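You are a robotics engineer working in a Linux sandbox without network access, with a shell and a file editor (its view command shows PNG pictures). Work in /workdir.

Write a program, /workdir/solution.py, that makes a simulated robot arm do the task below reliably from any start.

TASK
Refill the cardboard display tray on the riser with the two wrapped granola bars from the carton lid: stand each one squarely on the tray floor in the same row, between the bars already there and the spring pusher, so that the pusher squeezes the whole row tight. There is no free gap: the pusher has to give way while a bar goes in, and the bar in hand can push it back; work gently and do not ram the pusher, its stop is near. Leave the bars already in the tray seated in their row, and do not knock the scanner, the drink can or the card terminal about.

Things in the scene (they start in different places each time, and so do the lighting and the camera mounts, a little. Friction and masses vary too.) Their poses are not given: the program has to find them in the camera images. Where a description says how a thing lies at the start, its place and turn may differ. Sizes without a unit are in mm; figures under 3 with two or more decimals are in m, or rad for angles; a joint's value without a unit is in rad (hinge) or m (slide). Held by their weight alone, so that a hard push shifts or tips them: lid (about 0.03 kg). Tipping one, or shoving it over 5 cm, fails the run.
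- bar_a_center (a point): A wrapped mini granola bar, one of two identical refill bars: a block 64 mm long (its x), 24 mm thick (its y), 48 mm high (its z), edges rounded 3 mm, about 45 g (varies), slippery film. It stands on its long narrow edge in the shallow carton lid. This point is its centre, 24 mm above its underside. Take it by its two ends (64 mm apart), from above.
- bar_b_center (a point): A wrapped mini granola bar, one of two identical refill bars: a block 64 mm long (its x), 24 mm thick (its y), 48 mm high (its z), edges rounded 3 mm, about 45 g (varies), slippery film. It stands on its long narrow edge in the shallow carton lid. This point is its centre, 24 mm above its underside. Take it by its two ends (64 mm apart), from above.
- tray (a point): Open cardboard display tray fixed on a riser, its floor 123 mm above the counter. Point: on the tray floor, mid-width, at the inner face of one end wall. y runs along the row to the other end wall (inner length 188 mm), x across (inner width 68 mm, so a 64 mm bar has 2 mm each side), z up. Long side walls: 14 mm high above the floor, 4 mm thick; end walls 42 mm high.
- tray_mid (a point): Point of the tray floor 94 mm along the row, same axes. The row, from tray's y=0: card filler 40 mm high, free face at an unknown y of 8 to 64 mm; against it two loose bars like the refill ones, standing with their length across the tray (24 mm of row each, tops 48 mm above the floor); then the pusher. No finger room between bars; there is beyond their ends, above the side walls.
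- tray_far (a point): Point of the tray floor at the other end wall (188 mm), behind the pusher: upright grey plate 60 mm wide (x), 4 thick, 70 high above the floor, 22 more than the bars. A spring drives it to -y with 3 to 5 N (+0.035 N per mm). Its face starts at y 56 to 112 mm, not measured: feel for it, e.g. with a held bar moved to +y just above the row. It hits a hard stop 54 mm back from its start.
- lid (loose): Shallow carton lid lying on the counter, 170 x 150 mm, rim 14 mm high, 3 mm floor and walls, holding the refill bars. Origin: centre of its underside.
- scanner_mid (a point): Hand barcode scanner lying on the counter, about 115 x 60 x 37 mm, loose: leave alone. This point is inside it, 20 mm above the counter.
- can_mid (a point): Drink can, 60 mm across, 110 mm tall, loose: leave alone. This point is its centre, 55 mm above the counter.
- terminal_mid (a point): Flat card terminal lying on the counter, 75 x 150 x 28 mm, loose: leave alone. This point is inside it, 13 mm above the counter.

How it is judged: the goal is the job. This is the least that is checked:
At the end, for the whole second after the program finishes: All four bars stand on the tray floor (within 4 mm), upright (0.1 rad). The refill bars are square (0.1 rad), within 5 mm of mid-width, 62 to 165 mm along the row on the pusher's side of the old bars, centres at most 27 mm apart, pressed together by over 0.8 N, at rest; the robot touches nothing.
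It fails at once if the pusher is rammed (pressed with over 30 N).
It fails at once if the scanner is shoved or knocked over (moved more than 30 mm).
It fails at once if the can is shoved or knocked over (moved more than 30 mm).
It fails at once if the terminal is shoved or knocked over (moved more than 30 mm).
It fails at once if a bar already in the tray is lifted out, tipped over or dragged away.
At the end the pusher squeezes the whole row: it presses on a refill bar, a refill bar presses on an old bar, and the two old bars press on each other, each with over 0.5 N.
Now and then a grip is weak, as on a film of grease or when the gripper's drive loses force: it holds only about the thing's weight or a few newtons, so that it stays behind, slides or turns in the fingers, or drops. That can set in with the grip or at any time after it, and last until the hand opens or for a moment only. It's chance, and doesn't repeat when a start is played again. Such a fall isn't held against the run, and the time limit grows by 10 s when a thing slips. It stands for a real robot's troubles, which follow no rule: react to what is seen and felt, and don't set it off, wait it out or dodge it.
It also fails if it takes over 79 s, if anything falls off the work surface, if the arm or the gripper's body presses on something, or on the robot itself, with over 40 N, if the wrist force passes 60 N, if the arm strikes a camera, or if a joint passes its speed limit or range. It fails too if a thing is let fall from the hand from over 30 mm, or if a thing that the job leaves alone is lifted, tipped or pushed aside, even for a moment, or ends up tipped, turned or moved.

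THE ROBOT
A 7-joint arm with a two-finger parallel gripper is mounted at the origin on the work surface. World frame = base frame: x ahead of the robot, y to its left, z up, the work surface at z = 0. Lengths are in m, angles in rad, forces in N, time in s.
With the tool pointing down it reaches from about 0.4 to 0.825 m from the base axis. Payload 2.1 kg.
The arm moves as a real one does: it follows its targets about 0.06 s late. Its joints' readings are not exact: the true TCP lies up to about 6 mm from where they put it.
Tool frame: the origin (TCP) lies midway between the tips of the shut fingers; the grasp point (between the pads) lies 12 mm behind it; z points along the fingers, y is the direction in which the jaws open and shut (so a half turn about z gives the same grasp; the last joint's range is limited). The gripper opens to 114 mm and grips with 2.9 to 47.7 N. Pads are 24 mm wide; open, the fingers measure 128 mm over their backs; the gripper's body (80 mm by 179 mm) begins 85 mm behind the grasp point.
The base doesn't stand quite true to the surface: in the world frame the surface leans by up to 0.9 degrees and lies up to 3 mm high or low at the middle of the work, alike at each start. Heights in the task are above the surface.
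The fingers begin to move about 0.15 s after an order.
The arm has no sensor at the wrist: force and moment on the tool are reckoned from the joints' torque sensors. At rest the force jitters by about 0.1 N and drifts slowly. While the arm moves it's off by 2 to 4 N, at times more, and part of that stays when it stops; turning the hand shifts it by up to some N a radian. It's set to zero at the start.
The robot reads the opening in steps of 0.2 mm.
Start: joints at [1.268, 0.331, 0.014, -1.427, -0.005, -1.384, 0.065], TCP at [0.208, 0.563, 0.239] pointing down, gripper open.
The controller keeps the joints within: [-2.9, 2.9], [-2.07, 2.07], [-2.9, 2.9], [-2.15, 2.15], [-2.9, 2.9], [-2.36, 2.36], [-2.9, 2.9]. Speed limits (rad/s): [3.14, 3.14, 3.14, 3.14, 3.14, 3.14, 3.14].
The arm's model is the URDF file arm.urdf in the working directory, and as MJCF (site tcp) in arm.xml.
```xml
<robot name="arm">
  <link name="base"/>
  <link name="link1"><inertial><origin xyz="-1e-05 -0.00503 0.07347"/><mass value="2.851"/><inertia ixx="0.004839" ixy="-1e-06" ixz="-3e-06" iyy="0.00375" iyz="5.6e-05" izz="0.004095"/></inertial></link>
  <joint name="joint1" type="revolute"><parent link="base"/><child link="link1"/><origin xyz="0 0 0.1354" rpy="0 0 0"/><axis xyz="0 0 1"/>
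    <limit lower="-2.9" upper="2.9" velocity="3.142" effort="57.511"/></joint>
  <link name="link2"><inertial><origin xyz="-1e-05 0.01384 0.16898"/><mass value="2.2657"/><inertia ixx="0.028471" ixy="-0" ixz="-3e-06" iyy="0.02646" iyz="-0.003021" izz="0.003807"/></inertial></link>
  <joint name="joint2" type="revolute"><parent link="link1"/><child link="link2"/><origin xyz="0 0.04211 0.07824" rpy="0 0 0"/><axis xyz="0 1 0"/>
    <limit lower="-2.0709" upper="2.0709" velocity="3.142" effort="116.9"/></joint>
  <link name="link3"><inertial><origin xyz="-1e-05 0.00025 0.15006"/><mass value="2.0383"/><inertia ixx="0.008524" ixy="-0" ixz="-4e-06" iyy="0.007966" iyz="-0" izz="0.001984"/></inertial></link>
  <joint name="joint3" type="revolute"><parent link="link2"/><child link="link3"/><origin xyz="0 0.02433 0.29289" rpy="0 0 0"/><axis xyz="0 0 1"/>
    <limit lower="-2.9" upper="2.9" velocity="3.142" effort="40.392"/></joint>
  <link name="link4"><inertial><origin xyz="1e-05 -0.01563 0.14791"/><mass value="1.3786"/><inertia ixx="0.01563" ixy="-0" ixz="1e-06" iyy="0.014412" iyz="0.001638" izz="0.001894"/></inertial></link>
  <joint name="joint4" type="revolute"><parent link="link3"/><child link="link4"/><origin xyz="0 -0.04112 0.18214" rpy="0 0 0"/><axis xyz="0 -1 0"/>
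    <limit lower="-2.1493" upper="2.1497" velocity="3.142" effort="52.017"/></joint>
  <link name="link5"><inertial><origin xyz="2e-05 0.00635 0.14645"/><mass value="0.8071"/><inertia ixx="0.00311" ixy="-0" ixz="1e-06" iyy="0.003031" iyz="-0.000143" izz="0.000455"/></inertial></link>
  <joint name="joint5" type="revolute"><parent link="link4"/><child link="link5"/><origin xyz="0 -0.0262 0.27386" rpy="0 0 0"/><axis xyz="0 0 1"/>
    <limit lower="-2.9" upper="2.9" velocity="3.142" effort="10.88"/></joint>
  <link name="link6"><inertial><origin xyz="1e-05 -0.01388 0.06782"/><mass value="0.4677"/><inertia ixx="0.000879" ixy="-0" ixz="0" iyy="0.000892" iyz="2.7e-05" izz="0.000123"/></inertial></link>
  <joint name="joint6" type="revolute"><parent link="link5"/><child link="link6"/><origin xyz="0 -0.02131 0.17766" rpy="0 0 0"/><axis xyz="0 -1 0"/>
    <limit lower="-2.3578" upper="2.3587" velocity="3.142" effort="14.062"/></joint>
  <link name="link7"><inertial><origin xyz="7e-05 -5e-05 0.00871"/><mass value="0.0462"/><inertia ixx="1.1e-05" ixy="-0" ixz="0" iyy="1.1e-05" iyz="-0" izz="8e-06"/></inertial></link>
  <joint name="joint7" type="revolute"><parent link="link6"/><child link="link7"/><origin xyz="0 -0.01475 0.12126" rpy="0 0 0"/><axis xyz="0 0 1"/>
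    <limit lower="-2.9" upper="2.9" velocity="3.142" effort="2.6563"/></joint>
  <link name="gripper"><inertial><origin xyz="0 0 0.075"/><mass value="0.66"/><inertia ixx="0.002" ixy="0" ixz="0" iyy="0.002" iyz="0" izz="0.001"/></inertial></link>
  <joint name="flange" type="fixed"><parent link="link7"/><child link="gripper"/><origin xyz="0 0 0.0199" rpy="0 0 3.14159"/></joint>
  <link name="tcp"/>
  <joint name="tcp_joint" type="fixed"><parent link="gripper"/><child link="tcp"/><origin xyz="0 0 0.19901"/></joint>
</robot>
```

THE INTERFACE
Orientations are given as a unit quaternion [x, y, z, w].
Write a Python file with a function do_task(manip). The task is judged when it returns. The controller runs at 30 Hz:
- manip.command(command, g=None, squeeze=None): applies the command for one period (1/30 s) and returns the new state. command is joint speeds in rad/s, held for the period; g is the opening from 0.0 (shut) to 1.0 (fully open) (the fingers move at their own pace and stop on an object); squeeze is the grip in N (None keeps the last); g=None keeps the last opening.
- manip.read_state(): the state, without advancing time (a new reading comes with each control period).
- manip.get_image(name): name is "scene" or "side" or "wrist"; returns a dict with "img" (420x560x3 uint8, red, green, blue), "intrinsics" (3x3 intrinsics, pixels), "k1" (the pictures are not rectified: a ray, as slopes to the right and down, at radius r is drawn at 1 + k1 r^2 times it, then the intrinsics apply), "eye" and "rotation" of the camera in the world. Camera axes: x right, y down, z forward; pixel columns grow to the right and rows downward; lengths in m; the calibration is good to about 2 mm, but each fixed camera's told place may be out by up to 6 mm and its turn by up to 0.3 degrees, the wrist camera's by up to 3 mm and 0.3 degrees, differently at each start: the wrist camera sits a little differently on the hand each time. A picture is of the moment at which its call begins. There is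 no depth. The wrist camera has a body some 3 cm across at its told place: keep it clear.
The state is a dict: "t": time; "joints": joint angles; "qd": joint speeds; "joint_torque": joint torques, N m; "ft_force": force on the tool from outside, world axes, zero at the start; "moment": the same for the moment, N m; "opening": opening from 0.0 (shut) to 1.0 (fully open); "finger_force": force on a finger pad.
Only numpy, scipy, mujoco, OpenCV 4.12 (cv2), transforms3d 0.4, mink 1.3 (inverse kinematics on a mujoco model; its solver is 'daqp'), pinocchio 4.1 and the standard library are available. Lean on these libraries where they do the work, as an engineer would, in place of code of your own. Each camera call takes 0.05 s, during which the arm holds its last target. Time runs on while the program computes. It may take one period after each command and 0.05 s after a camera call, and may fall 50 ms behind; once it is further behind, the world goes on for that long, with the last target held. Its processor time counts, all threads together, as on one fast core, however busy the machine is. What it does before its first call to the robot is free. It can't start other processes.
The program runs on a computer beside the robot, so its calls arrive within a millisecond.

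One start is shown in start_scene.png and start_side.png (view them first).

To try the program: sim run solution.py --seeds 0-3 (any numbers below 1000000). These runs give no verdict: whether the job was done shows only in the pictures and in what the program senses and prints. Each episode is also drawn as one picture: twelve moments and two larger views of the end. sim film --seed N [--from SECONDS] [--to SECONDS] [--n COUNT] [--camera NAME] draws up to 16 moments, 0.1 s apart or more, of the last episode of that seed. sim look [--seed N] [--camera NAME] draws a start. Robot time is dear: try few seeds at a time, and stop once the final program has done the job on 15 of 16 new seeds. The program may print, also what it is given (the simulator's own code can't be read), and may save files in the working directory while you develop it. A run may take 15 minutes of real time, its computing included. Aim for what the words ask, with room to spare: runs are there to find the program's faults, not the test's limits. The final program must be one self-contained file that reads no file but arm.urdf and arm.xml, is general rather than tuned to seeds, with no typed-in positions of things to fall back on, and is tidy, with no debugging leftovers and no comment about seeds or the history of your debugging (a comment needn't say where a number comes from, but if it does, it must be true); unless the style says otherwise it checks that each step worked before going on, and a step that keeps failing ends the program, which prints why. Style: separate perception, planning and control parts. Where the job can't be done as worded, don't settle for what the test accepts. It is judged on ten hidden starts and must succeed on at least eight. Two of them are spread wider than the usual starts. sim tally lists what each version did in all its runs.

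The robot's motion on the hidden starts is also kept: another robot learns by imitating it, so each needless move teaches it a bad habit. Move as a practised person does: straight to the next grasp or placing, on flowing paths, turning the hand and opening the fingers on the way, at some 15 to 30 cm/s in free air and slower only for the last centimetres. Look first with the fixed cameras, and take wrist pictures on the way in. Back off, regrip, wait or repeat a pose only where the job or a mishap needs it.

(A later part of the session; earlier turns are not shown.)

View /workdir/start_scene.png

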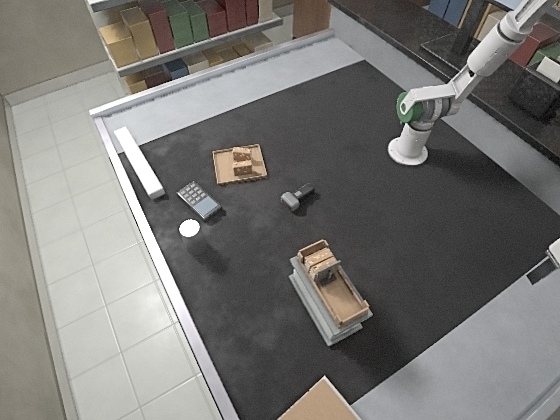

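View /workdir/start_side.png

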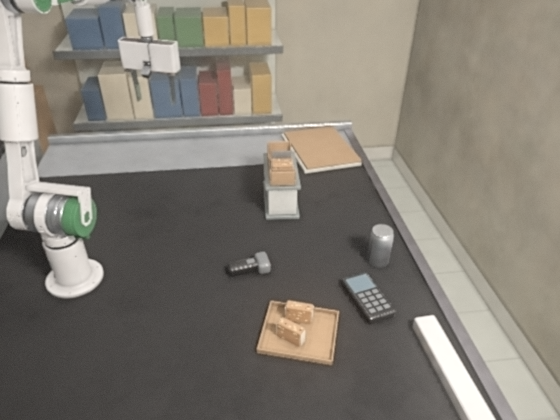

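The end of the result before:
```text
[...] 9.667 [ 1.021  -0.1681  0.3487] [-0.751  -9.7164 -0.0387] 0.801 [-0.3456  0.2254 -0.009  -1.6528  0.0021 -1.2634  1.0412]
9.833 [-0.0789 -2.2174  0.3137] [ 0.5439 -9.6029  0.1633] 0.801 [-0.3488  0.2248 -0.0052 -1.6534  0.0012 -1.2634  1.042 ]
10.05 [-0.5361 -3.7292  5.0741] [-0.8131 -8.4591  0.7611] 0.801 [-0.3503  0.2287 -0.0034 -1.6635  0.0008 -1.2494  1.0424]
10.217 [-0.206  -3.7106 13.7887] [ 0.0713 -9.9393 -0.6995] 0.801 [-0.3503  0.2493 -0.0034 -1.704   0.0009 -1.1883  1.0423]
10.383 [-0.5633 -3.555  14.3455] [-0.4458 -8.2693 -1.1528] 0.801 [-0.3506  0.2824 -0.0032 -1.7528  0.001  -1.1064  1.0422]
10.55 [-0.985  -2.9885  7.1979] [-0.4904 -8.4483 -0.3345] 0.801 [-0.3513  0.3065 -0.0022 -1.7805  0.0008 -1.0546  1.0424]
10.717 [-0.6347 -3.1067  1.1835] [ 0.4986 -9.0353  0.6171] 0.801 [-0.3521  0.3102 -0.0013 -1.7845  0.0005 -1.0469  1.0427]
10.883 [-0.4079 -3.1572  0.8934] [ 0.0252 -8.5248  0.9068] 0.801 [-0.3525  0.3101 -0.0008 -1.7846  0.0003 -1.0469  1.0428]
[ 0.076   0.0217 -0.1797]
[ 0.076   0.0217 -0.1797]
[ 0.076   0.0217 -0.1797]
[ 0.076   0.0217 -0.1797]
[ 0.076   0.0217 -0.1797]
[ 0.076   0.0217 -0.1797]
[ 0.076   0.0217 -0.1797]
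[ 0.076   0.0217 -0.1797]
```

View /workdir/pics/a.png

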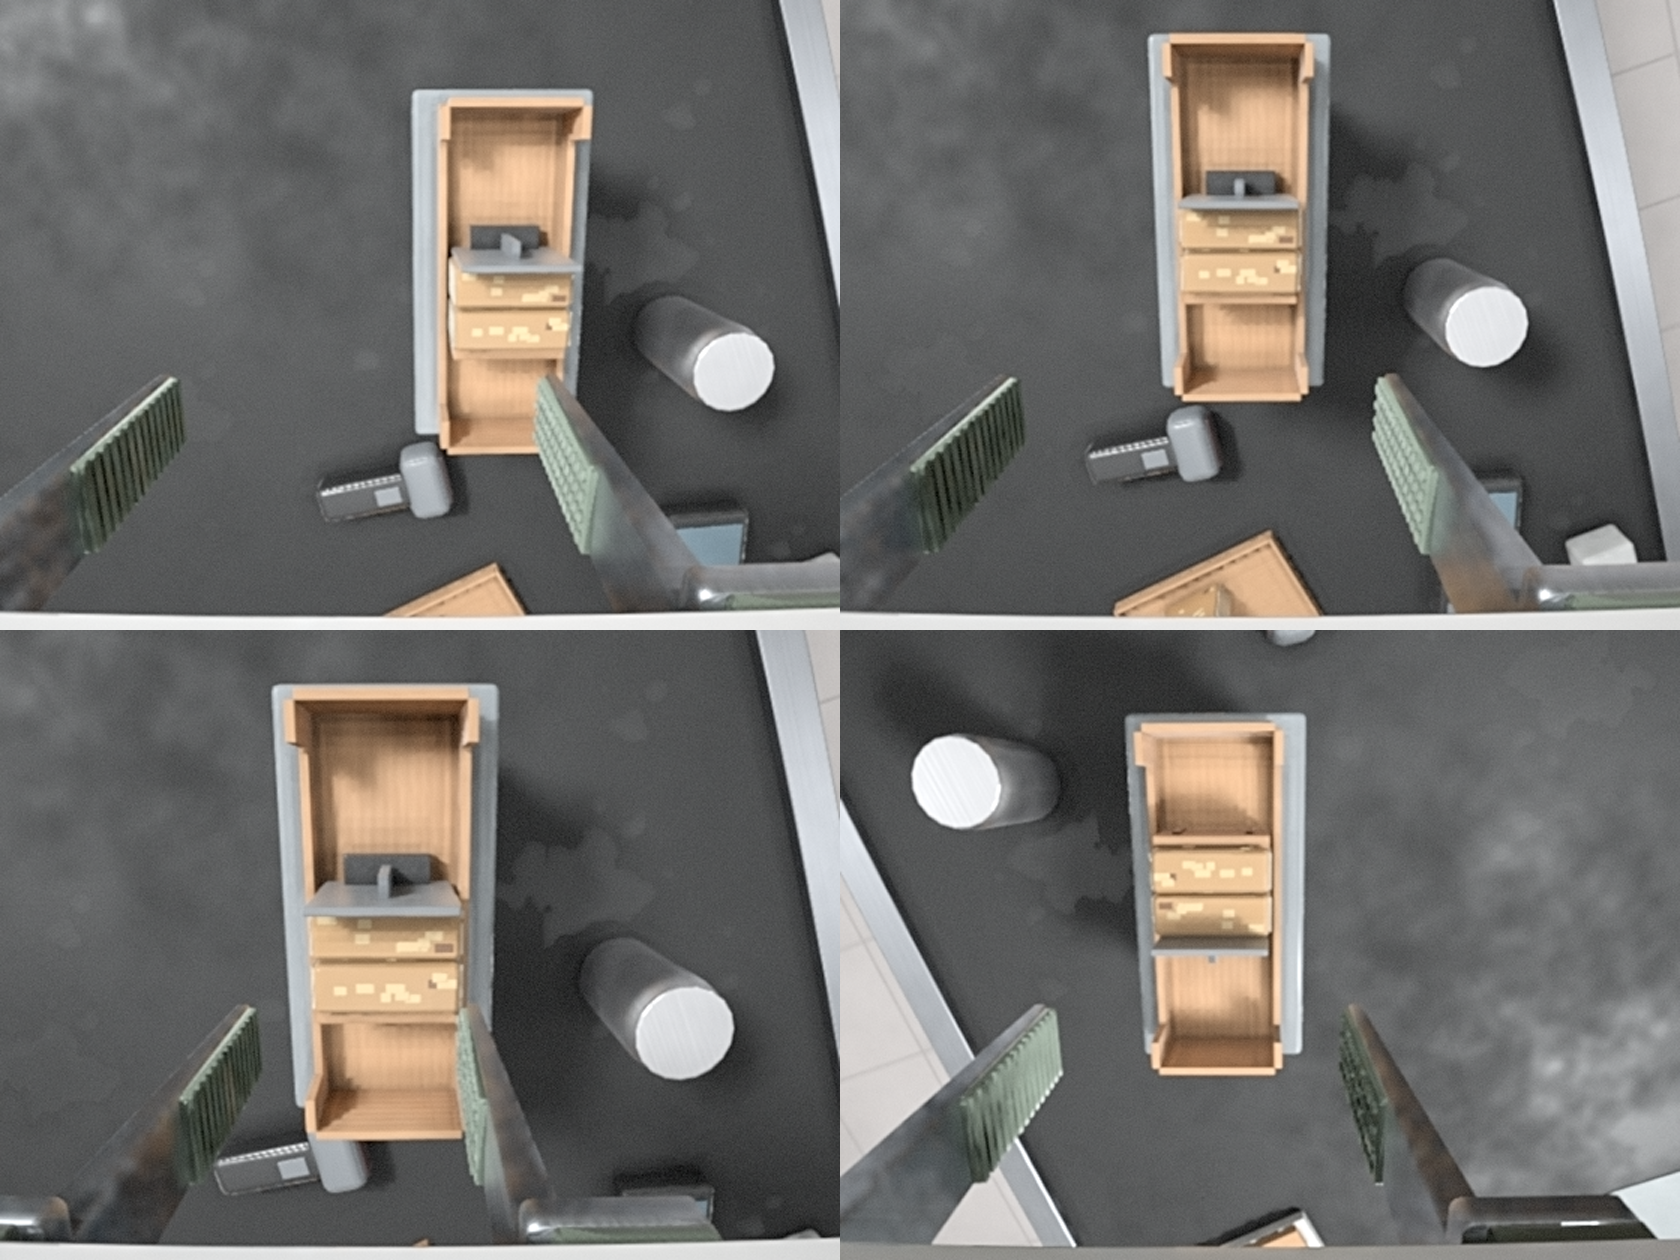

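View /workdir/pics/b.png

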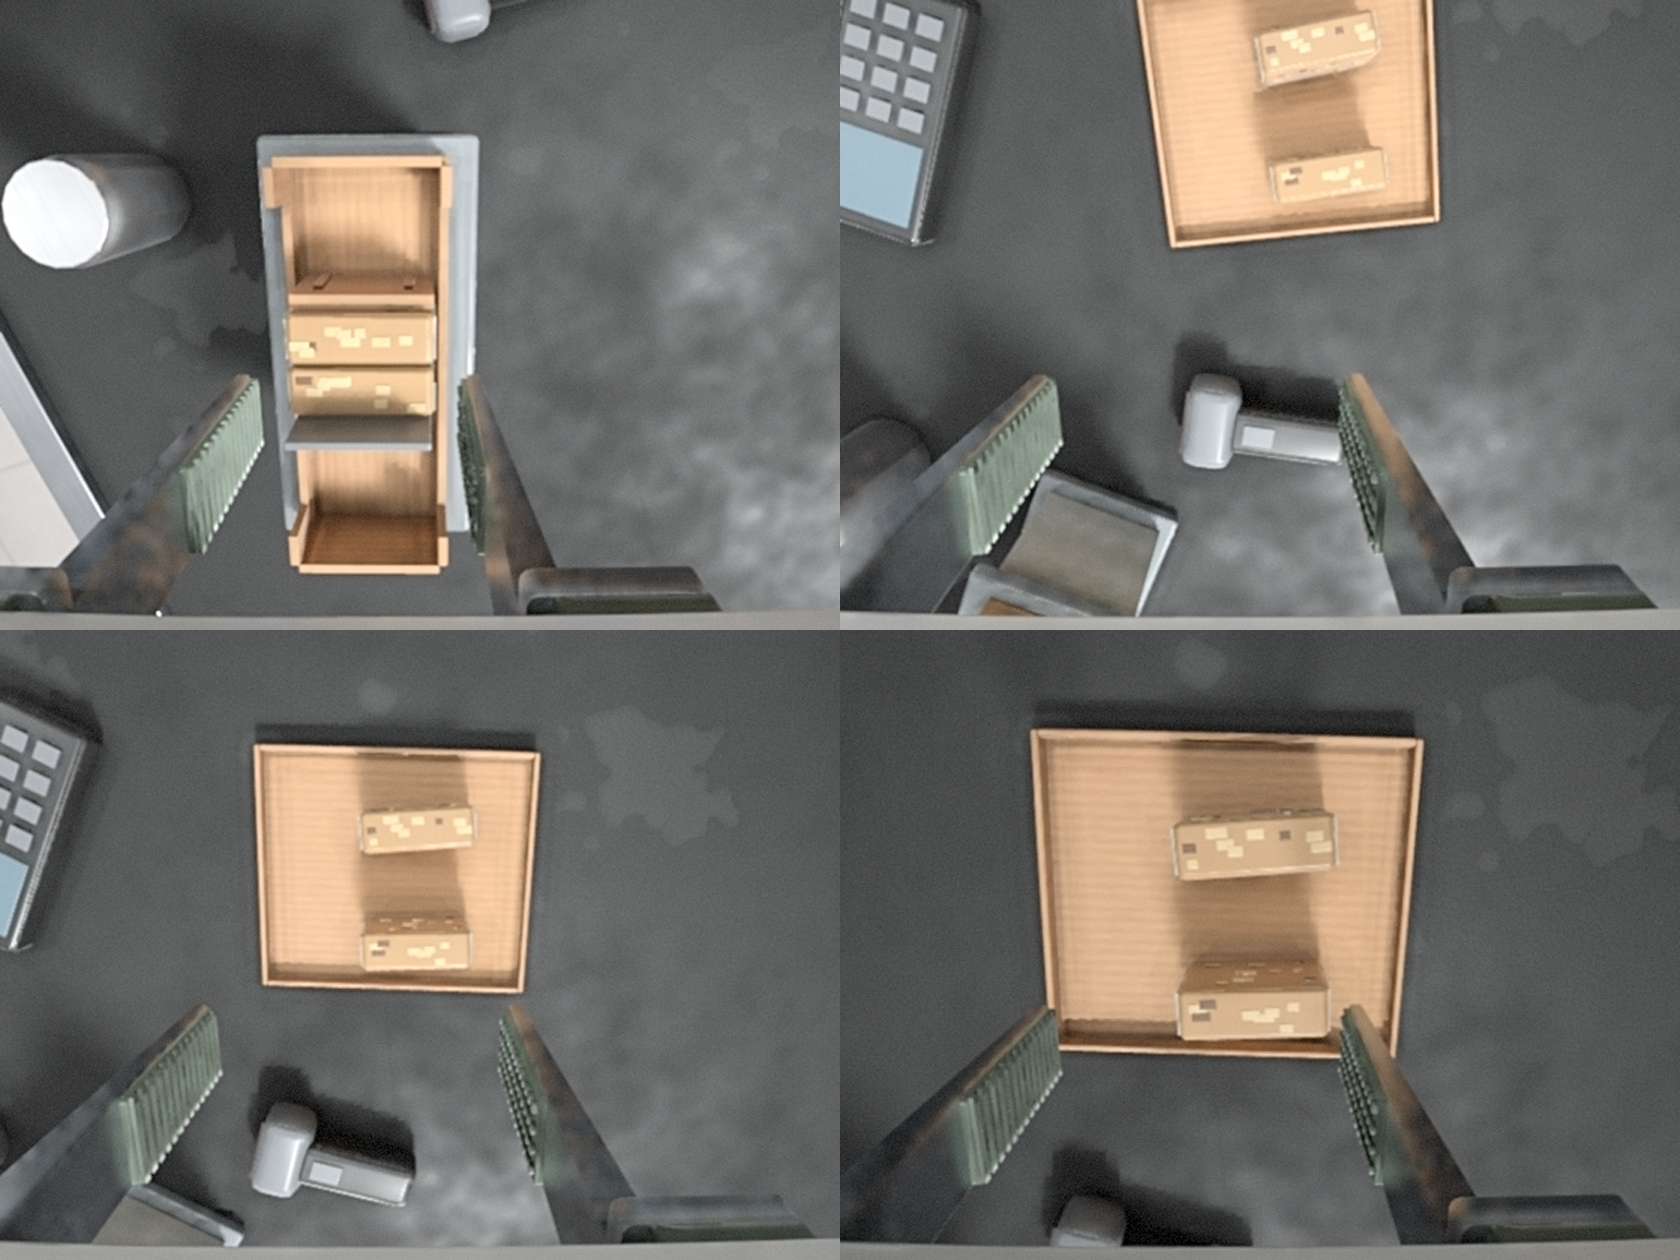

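```bash
cd /workdir; python -c "import matplotlib; print('mpl')"; cat > dev/t3.py <<'E'
import pickle,cv2,numpy as np,sys
np.set_printoptions(precision=1,suppress=True,linewidth=200)
log,pics=pickle.load(open('data/fly.pkl','rb'))
Q=np.array([q for q,s in log]);J=np.array([s['joints'] for q,s in log]);V=np.gradient(Q,axis=0)*30
for i in list(range(0,115,2))+list(range(115,len(Q),6)): print(i,round(log[i][1]['t'],2),(J[i]-Q[i])*1e3,V[i]*1e2,log[i][1]['qd'][:2]*1e2)
ims=[cv2.resize(pics[2][0]['img'][20:360,160:360],None,fx=4,fy=4,interpolation=cv2.INTER_CUBIC),cv2.resize(pics[4][0]['img'][70:410,150:350],None,fx=4,fy=4,interpolation=cv2.INTER_CUBIC)]
cv2.imwrite('pics/a.png',np.hstack(ims)[...,::-1])
E
python dev/t3.py
```

View /workdir/pics/a.png

```text
0 0.03 [-5.   1.4  2.6  2.5  4.7 -3.5 -3.4] [ 3.2  0.4 -4.9  0.4  1.6  0.  -1.8] [ 0.6 -0.7]
2 0.1 [-4.3  0.4  3.1  2.6 -0.7 -1.3 -0.1] [ 1.6 -0.6 -4.7 -0.8  1.5  0.2 -3. ] [ 4.8 -1.6]
4 0.17 [-1.5  0.8  2.6  3.7 -2.3  0.2  2.8] [-1.2 -2.7 -4.8 -3.1  1.6  0.4 -6. ] [ 4.5 -0.8]
6 0.23 [ 3.   2.2  2.3  6.3 -3.3  0.8  4.7] [ -4.8  -5.4  -5.2  -6.2   1.7   0.8 -10.1] [ 0.9 -3.6]
8 0.3 [ 6.6  3.8  2.5  8.  -4.2  4.   6.8] [ -9.1  -8.6  -5.9  -9.8   1.9   1.1 -15.1] [-3.9 -6. ]
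10 0.37 [ 9.8  5.7  2.3  9.3 -5.   6.2  9.7] [-14.1 -12.1  -6.7 -13.4   2.1   1.4 -21. ] [-9.3 -9.3]
12 0.43 [12.6  7.6  2.1 10.3 -5.2  5.  12.9] [-19.6 -15.4  -7.6 -16.9   2.2   1.5 -27.4] [-15.2 -12.7]
14 0.5 [15.4  9.3  2.1 11.4 -5.4  4.3 16.6] [-25.7 -18.5  -8.4 -19.8   2.3   1.3 -34.3] [-21.4 -16.1]
16 0.57 [18.3 10.7  2.2 12.5 -5.5  3.6 20.8] [-32.1 -21.   -9.3 -21.9   2.2   0.9 -41.7] [-27.2 -19. ]
18 0.63 [21.6 11.9  2.4 13.3 -5.5  3.9 25.8] [-38.9 -22.8 -10.  -23.    2.1   0.1 -49.2] [-33.4 -21.6]
20 0.7 [25.3 12.5  2.8 13.6 -5.4  4.3 31.1] [-45.9 -23.6 -10.6 -22.7   1.9  -0.9 -56.9] [-39.8 -23. ]
22 0.77 [29.2 12.5  3.1 13.2 -5.3  5.3 36.5] [-53.1 -23.3 -11.1 -21.2   1.7  -2.2 -64.6] [-46.9 -23.7]
24 0.83 [33.1 12.   3.2 12.  -5.2  6.9 40.4] [-60.2 -21.8 -11.4 -18.2   1.5  -3.6 -71.9] [-54.  -23.1]
26 0.9 [37.  10.7  3.2 10.1 -5.1  7.7 44.7] [-67.1 -19.  -11.3 -13.9   1.3  -5.2 -78.8] [-61.  -21.4]
28 0.97 [40.7  8.7  2.9  7.5 -5.1  8.5 48.3] [-73.6 -15.1 -10.9  -8.5   1.2  -6.7 -84.8] [-68.  -18.4]
30 1.03 [44.1  6.1  2.4  4.2 -5.1  9.3 51.4] [-79.5 -10.3  -9.9  -2.1   1.1  -8.2 -89.7] [-74.1 -14.4]
32 1.1 [47.1  3.1  1.6  0.5 -5.1  9.4 54. ] [-84.4  -4.7  -8.5   4.9   1.2  -9.6 -93.1] [-79.9  -9.6]
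34 1.17 [49.5 -0.5  0.5 -5.1 -5.3 10.5 55.4] [-88.2   1.4  -6.4  12.1   1.2 -10.9 -94.8] [-84.5  -3.9]
36 1.23 [ 51.1  -3.9  -0.9 -12.6  -5.3  10.5  55.6] [-90.6   7.4  -3.9  19.4   1.3 -12.  -94.6] [-88.7   0.2]
38 1.3 [ 52.   -9.7  -2.6 -17.3  -5.5   8.1  54.5] [-91.4  13.2  -1.1  26.2   1.3 -13.1 -92.5] [-90.3   5.5]
40 1.37 [ 51.8 -14.   -4.5 -21.1  -5.4   6.   51.9] [-90.5  18.2   1.8  32.3   1.1 -14.1 -88.6] [-92.1  13.2]
42 1.43 [ 50.5 -17.   -6.7 -24.2  -5.3   7.   47.9] [-88.   22.4   4.7  37.3   0.8 -14.9 -83.1] [-89.9  18.6]
44 1.5 [ 47.9 -19.3  -9.8 -26.8  -5.1   7.4  41.8] [-83.8  25.5   7.2  41.1   0.3 -15.6 -76.3] [-90.3  22.8]
46 1.57 [ 43.3 -20.7 -12.6 -28.7  -5.4   8.   37.1] [-78.3  27.5   9.2  43.6  -0.3 -16.  -68.7] [-82.8  26.1]
48 1.63 [ 39.6 -21.5 -14.9 -29.8  -4.7   8.4  34.5] [-71.6  28.3  10.6  44.5  -1.  -16.1 -60.7] [-77.1  27.7]
50 1.7 [ 35.6 -21.6 -14.4 -30.   -3.7   8.4  30.7] [-64.1  27.9  11.3  43.9  -1.6 -15.8 -52.6] [-69.4  28.5]
52 1.77 [ 31.4 -21.1 -14.4 -29.4  -2.9   9.3  24.6] [-56.1  26.6  11.4  41.8  -2.1 -15.1 -44.6] [-62.7  27.7]
54 1.83 [ 26.6 -20.  -14.5 -27.9  -2.8  11.1  18.7] [-47.9  24.3  11.   38.4  -2.4 -14.  -36.9] [-54.8  26.3]
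56 1.95 [ 17.4 -16.3 -19.4 -22.3  -6.8   0.   20.8] [-39.8  21.3  10.1  33.8  -2.6 -12.4 -29.7] [-27.8  15.2]
58 2.02 [ 19.9 -16.  -11.8 -21.7  -1.3   9.   16.5] [-32.   17.7   9.1  28.3  -2.6 -10.5 -23.1] [-23.8  20.4]
60 2.08 [ 18.2 -13.8  -9.  -18.8  -1.3  10.    7.8] [-24.7  13.9   7.9  22.3  -2.4  -8.4 -17.1] [-31.7  17.4]
62 2.15 [ 10.8 -11.2  -9.  -14.9  -2.1   8.5   6.4] [-18.1  10.    6.7  16.2  -2.2  -6.1 -11.7] [-27.9  14.9]
64 2.22 [  6.7  -8.1 -12.7 -10.7  -3.3   6.3   4. ] [-12.4   6.4   5.5  10.4  -1.9  -4.   -7.2] [-17.5  10.5]
66 2.28 [  3.6  -5.4 -12.3  -6.7  -3.5   4.8   1.9] [-7.7  3.3  4.5  5.5 -1.6 -2.2 -3.5] [-11.3   7. ]
68 2.35 [ 1.6 -3.1 -7.4 -3.6 -3.7  3.7  0.3] [-4.3  1.   3.6  1.8 -1.3 -0.9 -0.9] [-6.5  3.9]
70 2.42 [ 2.8 -1.4 -3.6 -1.6 -3.2  3.6 -1.2] [-2.2 -0.2  2.9 -0.1 -1.1 -0.1  0.5] [1.4 1.4]
72 2.48 [ 4.2 -0.7 -2.3 -0.6 -2.7  2.5 -1.8] [-1.5 -0.4  2.3 -0.4 -0.8  0.   0.6] [-1.5  0.2]
74 2.55 [ 3.8 -0.4 -2.5 -0.2 -3.7  2.4 -2.1] [-1.2 -0.3  1.8 -0.3 -0.7  0.   0.5] [-2.5 -0. ]
76 2.62 [ 2.7 -0.3 -2.9 -0.1 -4.   1.4 -1.8] [-1.  -0.2  1.4 -0.2 -0.5  0.   0.4] [-2.8  0. ]
78 2.68 [ 1.3 -0.1 -3.2  0.1 -4.1 -0.3 -1.4] [-0.8 -0.2  1.1 -0.2 -0.4  0.   0.3] [-3.  0.]
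80 2.8 [-1.2 -0.1 -3.5  0.2 -4.9 -3.6 -0.9] [-0.4  0.1  0.9 -1.1 -0.3  1.2  0.4] [-0.4 -0.2]
82 2.87 [-1.3 -0.5 -3.5  2.2 -4.3 -3.3 -1.1] [ 0.9  1.5  0.6 -5.5 -0.2  7.   1.4] [-0.   0.3]
84 2.93 [-2.5 -1.6 -3.5  7.9 -4.4 -6.4 -1.7] [  2.6   3.6   0.4 -11.9  -0.1  15.5   3. ] [0.  1.4]
86 3.0 [-4.3 -3.3 -3.8 13.2 -4.9 -9.9 -2.5] [  4.3   6.    0.3 -18.1  -0.1  24.2   4.5] [2.  3.8]
88 3.07 [ -5.4  -4.6  -3.9  15.5  -4.7 -14.   -3.2] [  5.5   8.4   0.3 -22.4  -0.1  30.8   5.8] [4.8 6.6]
90 3.13 [ -5.6  -5.5  -3.8  16.   -4.6 -16.6  -3.7] [  6.1  10.2   0.3 -24.   -0.1  34.3   6.4] [6.2 9.2]
92 3.2 [ -5.4  -5.9  -3.5  15.5  -4.4 -17.7  -4. ] [  6.   11.    0.4 -22.9  -0.1  33.9   6.4] [ 6.5 10.7]
94 3.27 [ -4.9  -5.7  -3.3  13.9  -4.2 -16.7  -3.8] [  5.3  10.5   0.4 -19.5  -0.2  30.    5.7] [ 6.1 11.3]
96 3.33 [ -4.2  -4.8  -3.2  11.3  -4.1 -13.9  -3.3] [  4.1   8.6   0.3 -14.5  -0.1  23.1   4.4] [ 5.4 10.6]
98 3.4 [-3.2 -3.2 -3.   7.9 -4.  -9.5 -2.5] [ 2.6  5.7  0.2 -9.  -0.1 14.7  2.8] [4.4 8.4]
100 3.47 [-1.8 -1.5 -3.   4.4 -4.2 -4.6 -1.6] [ 1.2  2.6  0.1 -4.  -0.   6.6  1.3] [3.2 5.1]
102 3.53 [-0.4 -0.  -3.   1.8 -4.3 -0.5 -0.8] [ 0.2  0.4  0.  -0.7 -0.   1.1  0.2] [2.1 1.8]
104 3.6 [ 0.5  0.4 -3.   0.7 -4.4  1.6 -0.4] [ 0.  0. -0.  0.  0. -0. -0.] [ 0.8 -0.3]
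106 3.67 [ 0.7  0.3 -3.1  0.7 -4.6  2.1 -0.3] [ 0.  0. -0.  0.  0. -0. -0.] [-0.1  0.2]
108 3.73 [ 0.5  0.3 -3.1  0.8 -4.6  2.2 -0.3] [ 0.  0. -0.  0.  0. -0. -0.] [-0.5  0. ]
110 3.8 [ 0.1  0.3 -3.1  0.7 -4.6  2.3 -0.3] [ 0.  0. -0.  0.  0. -0. -0.] [-0.6 -0.2]
112 3.92 [-0.3  0.3 -3.1  0.4 -4.7  2.2 -0.4] [ 0.1  0.  -0.2  0.1  0.1 -0.1  1.2] [0.5 0.1]
114 3.98 [-0.4  0.2 -2.7  0.1 -4.8  2.4 -2.3] [ 0.9  0.2 -1.1  0.7  0.5 -0.5  8.1] [-0.1  0.1]
115 4.02 [-0.9  0.2 -2.2 -0.2 -5.1  2.6 -4.4] [ 1.5  0.3 -1.9  1.1  0.8 -0.8 13.7] [-0.3 -0. ]
121 4.22 [ -3.1  -1.3   2.   -6.1  -6.8   5.1 -31.7] [ 6.1  1.3 -7.5  5.2  3.1 -3.9 69.6] [4.8 0.5]
127 4.42 [ -5.5  -2.1   4.8 -10.7  -8.    7.3 -71.5] [ 10.1   2.3 -12.1  10.2   5.1  -8.  142.8] [9.1 2. ]
133 4.62 [  -6.7   -2.6    6.1  -13.3   -8.6    9.5 -110.8] [ 11.7   3.1 -13.6  14.5   5.9 -11.8 210.2] [11.5  2.9]
139 4.82 [  -6.3   -2.8    5.4  -15.    -8.4   11.1 -139.3] [ 10.6   3.3 -11.6  17.2   5.2 -14.3 255.5] [11.1  3.3]
145 5.02 [  -4.6   -2.7    3.1  -15.5   -7.4   11.8 -150.9] [  7.3   3.   -6.8  17.7   3.1 -15.  268.7] [8.3 3. ]
151 5.22 [  -2.1   -2.2   -0.4  -14.6   -5.9   11.3 -136.6] [  2.7   2.   -0.3  15.8   0.3 -13.8 247.3] [4.2 2.3]
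157 5.42 [   1.1   -1.5   -6.5  -12.5   -3.     9.8 -109.5] [ -1.9   0.6   6.3  11.7  -2.7 -10.8 195.4] [-0.8  1. ]
163 5.62 [  5.7  -0.6 -10.5  -9.5  -1.6   7.6 -71.8] [ -5.7  -0.8  11.4   6.2  -5.   -6.7 124.5] [-3.4 -0. ]
169 5.82 [  8.    2.3 -12.1  -6.5  -0.9   5.3 -30.9] [-7.7 -1.9 13.4  1.1 -5.9 -2.6 53.2] [-7.4 -0.1]
175 6.02 [  7.5   5.4 -11.3  -4.   -1.2   3.5  -2.2] [-6.9 -1.9 11.2 -1.7 -4.9 -0.1  7.2] [-8.  -2.3]
181 6.22 [ 3.7  2.7 -7.8 -1.1 -2.9  2.6  1.3] [-3.6 -1.   5.8 -1.  -2.5  0.1  1.7] [-5.2 -2.4]
187 6.47 [ 1.3  0.7 -4.8  1.4 -3.9  1.6  0.5] [-2.3 -1.2  2.2 -5.4 -0.9  4.2 -0.3] [-1.9 -0.6]
193 6.67 [  4.2   1.9  -1.6  21.8  -5.3 -11.8   4.4] [ -5.7  -4.8  -2.6 -37.8   1.1  33.   -8.2] [-3.  -4.1]
199 6.87 [  7.5   1.8   1.1  26.7  -6.1 -21.    6.1] [ -8.1  -2.8  -1.3 -41.    0.6  38.2  -9.6] [-8.4 -3.5]
205 7.07 [ 2.4  0.9 -2.3 12.3 -5.4 -9.3  2.8] [ -4.7  -0.7   2.5 -13.1  -1.   12.4  -2.3] [-6.8 -0.8]
211 7.27 [ 0.8  0.3 -6.1  1.4 -3.6  1.8 -0.6] [-1.7 -0.4  2.4 -0.4 -1.   0.   0.7] [-1.5 -1. ]
217 7.47 [ 0.9 -0.1 -4.5  0.8 -4.   2.3 -0.9] [-0.9 -0.2  1.2 -0.3 -0.5  0.   0.3] [-0.8 -0.1]
223 7.72 [ 3.   1.9 -3.3  3.2 -4.4  1.4  4.8] [ -5.3  -4.8  -0.4  -7.7   0.2   2.8 -12.1] [-2.  -2.7]
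229 7.92 [10.7  6.9 -0.4 10.9 -5.6 -0.5 17.1] [-16.3 -14.3  -2.4 -22.6   0.9   8.3 -38.8] [-14.2 -11.8]
235 8.12 [17.4 11.4  2.1 18.1 -6.1  0.5 34.7] [-30.  -22.   -3.9 -34.3   1.2  12.3 -68.7] [-26.2 -20.4]
241 8.32 [24.6 12.7  2.5 20.6 -6.2  0.1 49.4] [-43.1 -23.5  -4.8 -36.5   1.1  13.  -93.4] [-39.7 -23.9]
247 8.52 [29.7 10.1  2.  17.5 -6.2 -2.9 57.9] [ -51.8  -18.4   -4.5  -29.3    0.7   10.9 -105.5] [-49.7 -20.4]
253 8.72 [28.8  5.4  0.6 11.3 -6.  -2.6 49.6] [ -52.8  -10.2   -2.2  -17.9    0.2    7.7 -100.3] [-56.5 -12.5]
259 8.97 [18.6  0.5 -9.   4.4 -9.4  0.8 36.3] [-44.5  -3.4   1.3  -8.   -0.4   4.6 -77.8] [-35.3  -4.2]
265 9.17 [16.4 -0.6 -9.9  1.8 -4.7  7.1 22.5] [-29.2  -0.6   4.3  -2.8  -1.    2.2 -44.8] [-34.5  -1.2]
271 9.37 [  6.2  -0.9 -12.4   0.6  -4.2   1.6   4.2] [-12.6  -0.5   5.4  -1.2  -1.3   0.7 -13.4] [-16.4  -0.2]
277 9.57 [ 1.7 -0.1 -3.8  0.4 -3.7  2.3 -3.1] [-3.5 -0.6  4.1 -0.6 -1.   0.   0.8] [-0.2 -0. ]
283 9.77 [ 3.4  0.  -2.9  0.3 -4.2  2.3 -2.4] [-1.8 -0.3  2.1 -0.3 -0.5  0.   0.4] [-3.7 -0.2]
289 10.02 [-0.7 -2.1 -3.7  4.  -4.5 -2.7 -1. ] [ -0.5   4.7   0.6 -11.1  -0.1  15.8   0.1] [-0.4 -0.1]
295 10.22 [ -0.7 -12.6  -3.2  16.2  -4.6 -21.4  -0.6] [  0.1  17.5  -0.1 -30.2   0.1  47.8  -0.1] [-0.1 14.2]
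301 10.42 [ -0.4 -14.3  -3.5  13.6  -4.6 -22.7  -0.5] [ -0.4  18.1   0.5 -21.8  -0.1  39.9   0.1] [-0.1 20.5]
307 10.62 [ 0.  -5.1 -3.4  2.2 -4.3 -4.2 -0.6] [-0.5  2.4  0.5 -2.6 -0.2  5.   0.2] [-0.3  7.5]
313 10.82 [ 0.3 -1.4 -3.6  0.  -4.5  2.4 -0.5] [-0.3 -0.   0.3 -0.1 -0.1  0.   0.1] [-0.2  0.1]
Traceback (most recent call last):
  File "<string>", line 1, in <module>
    import matplotlib; print('mpl')
    ^^^^^^^^^^^^^^^^^
ModuleNotFoundError: No module named 'matplotlib'
```

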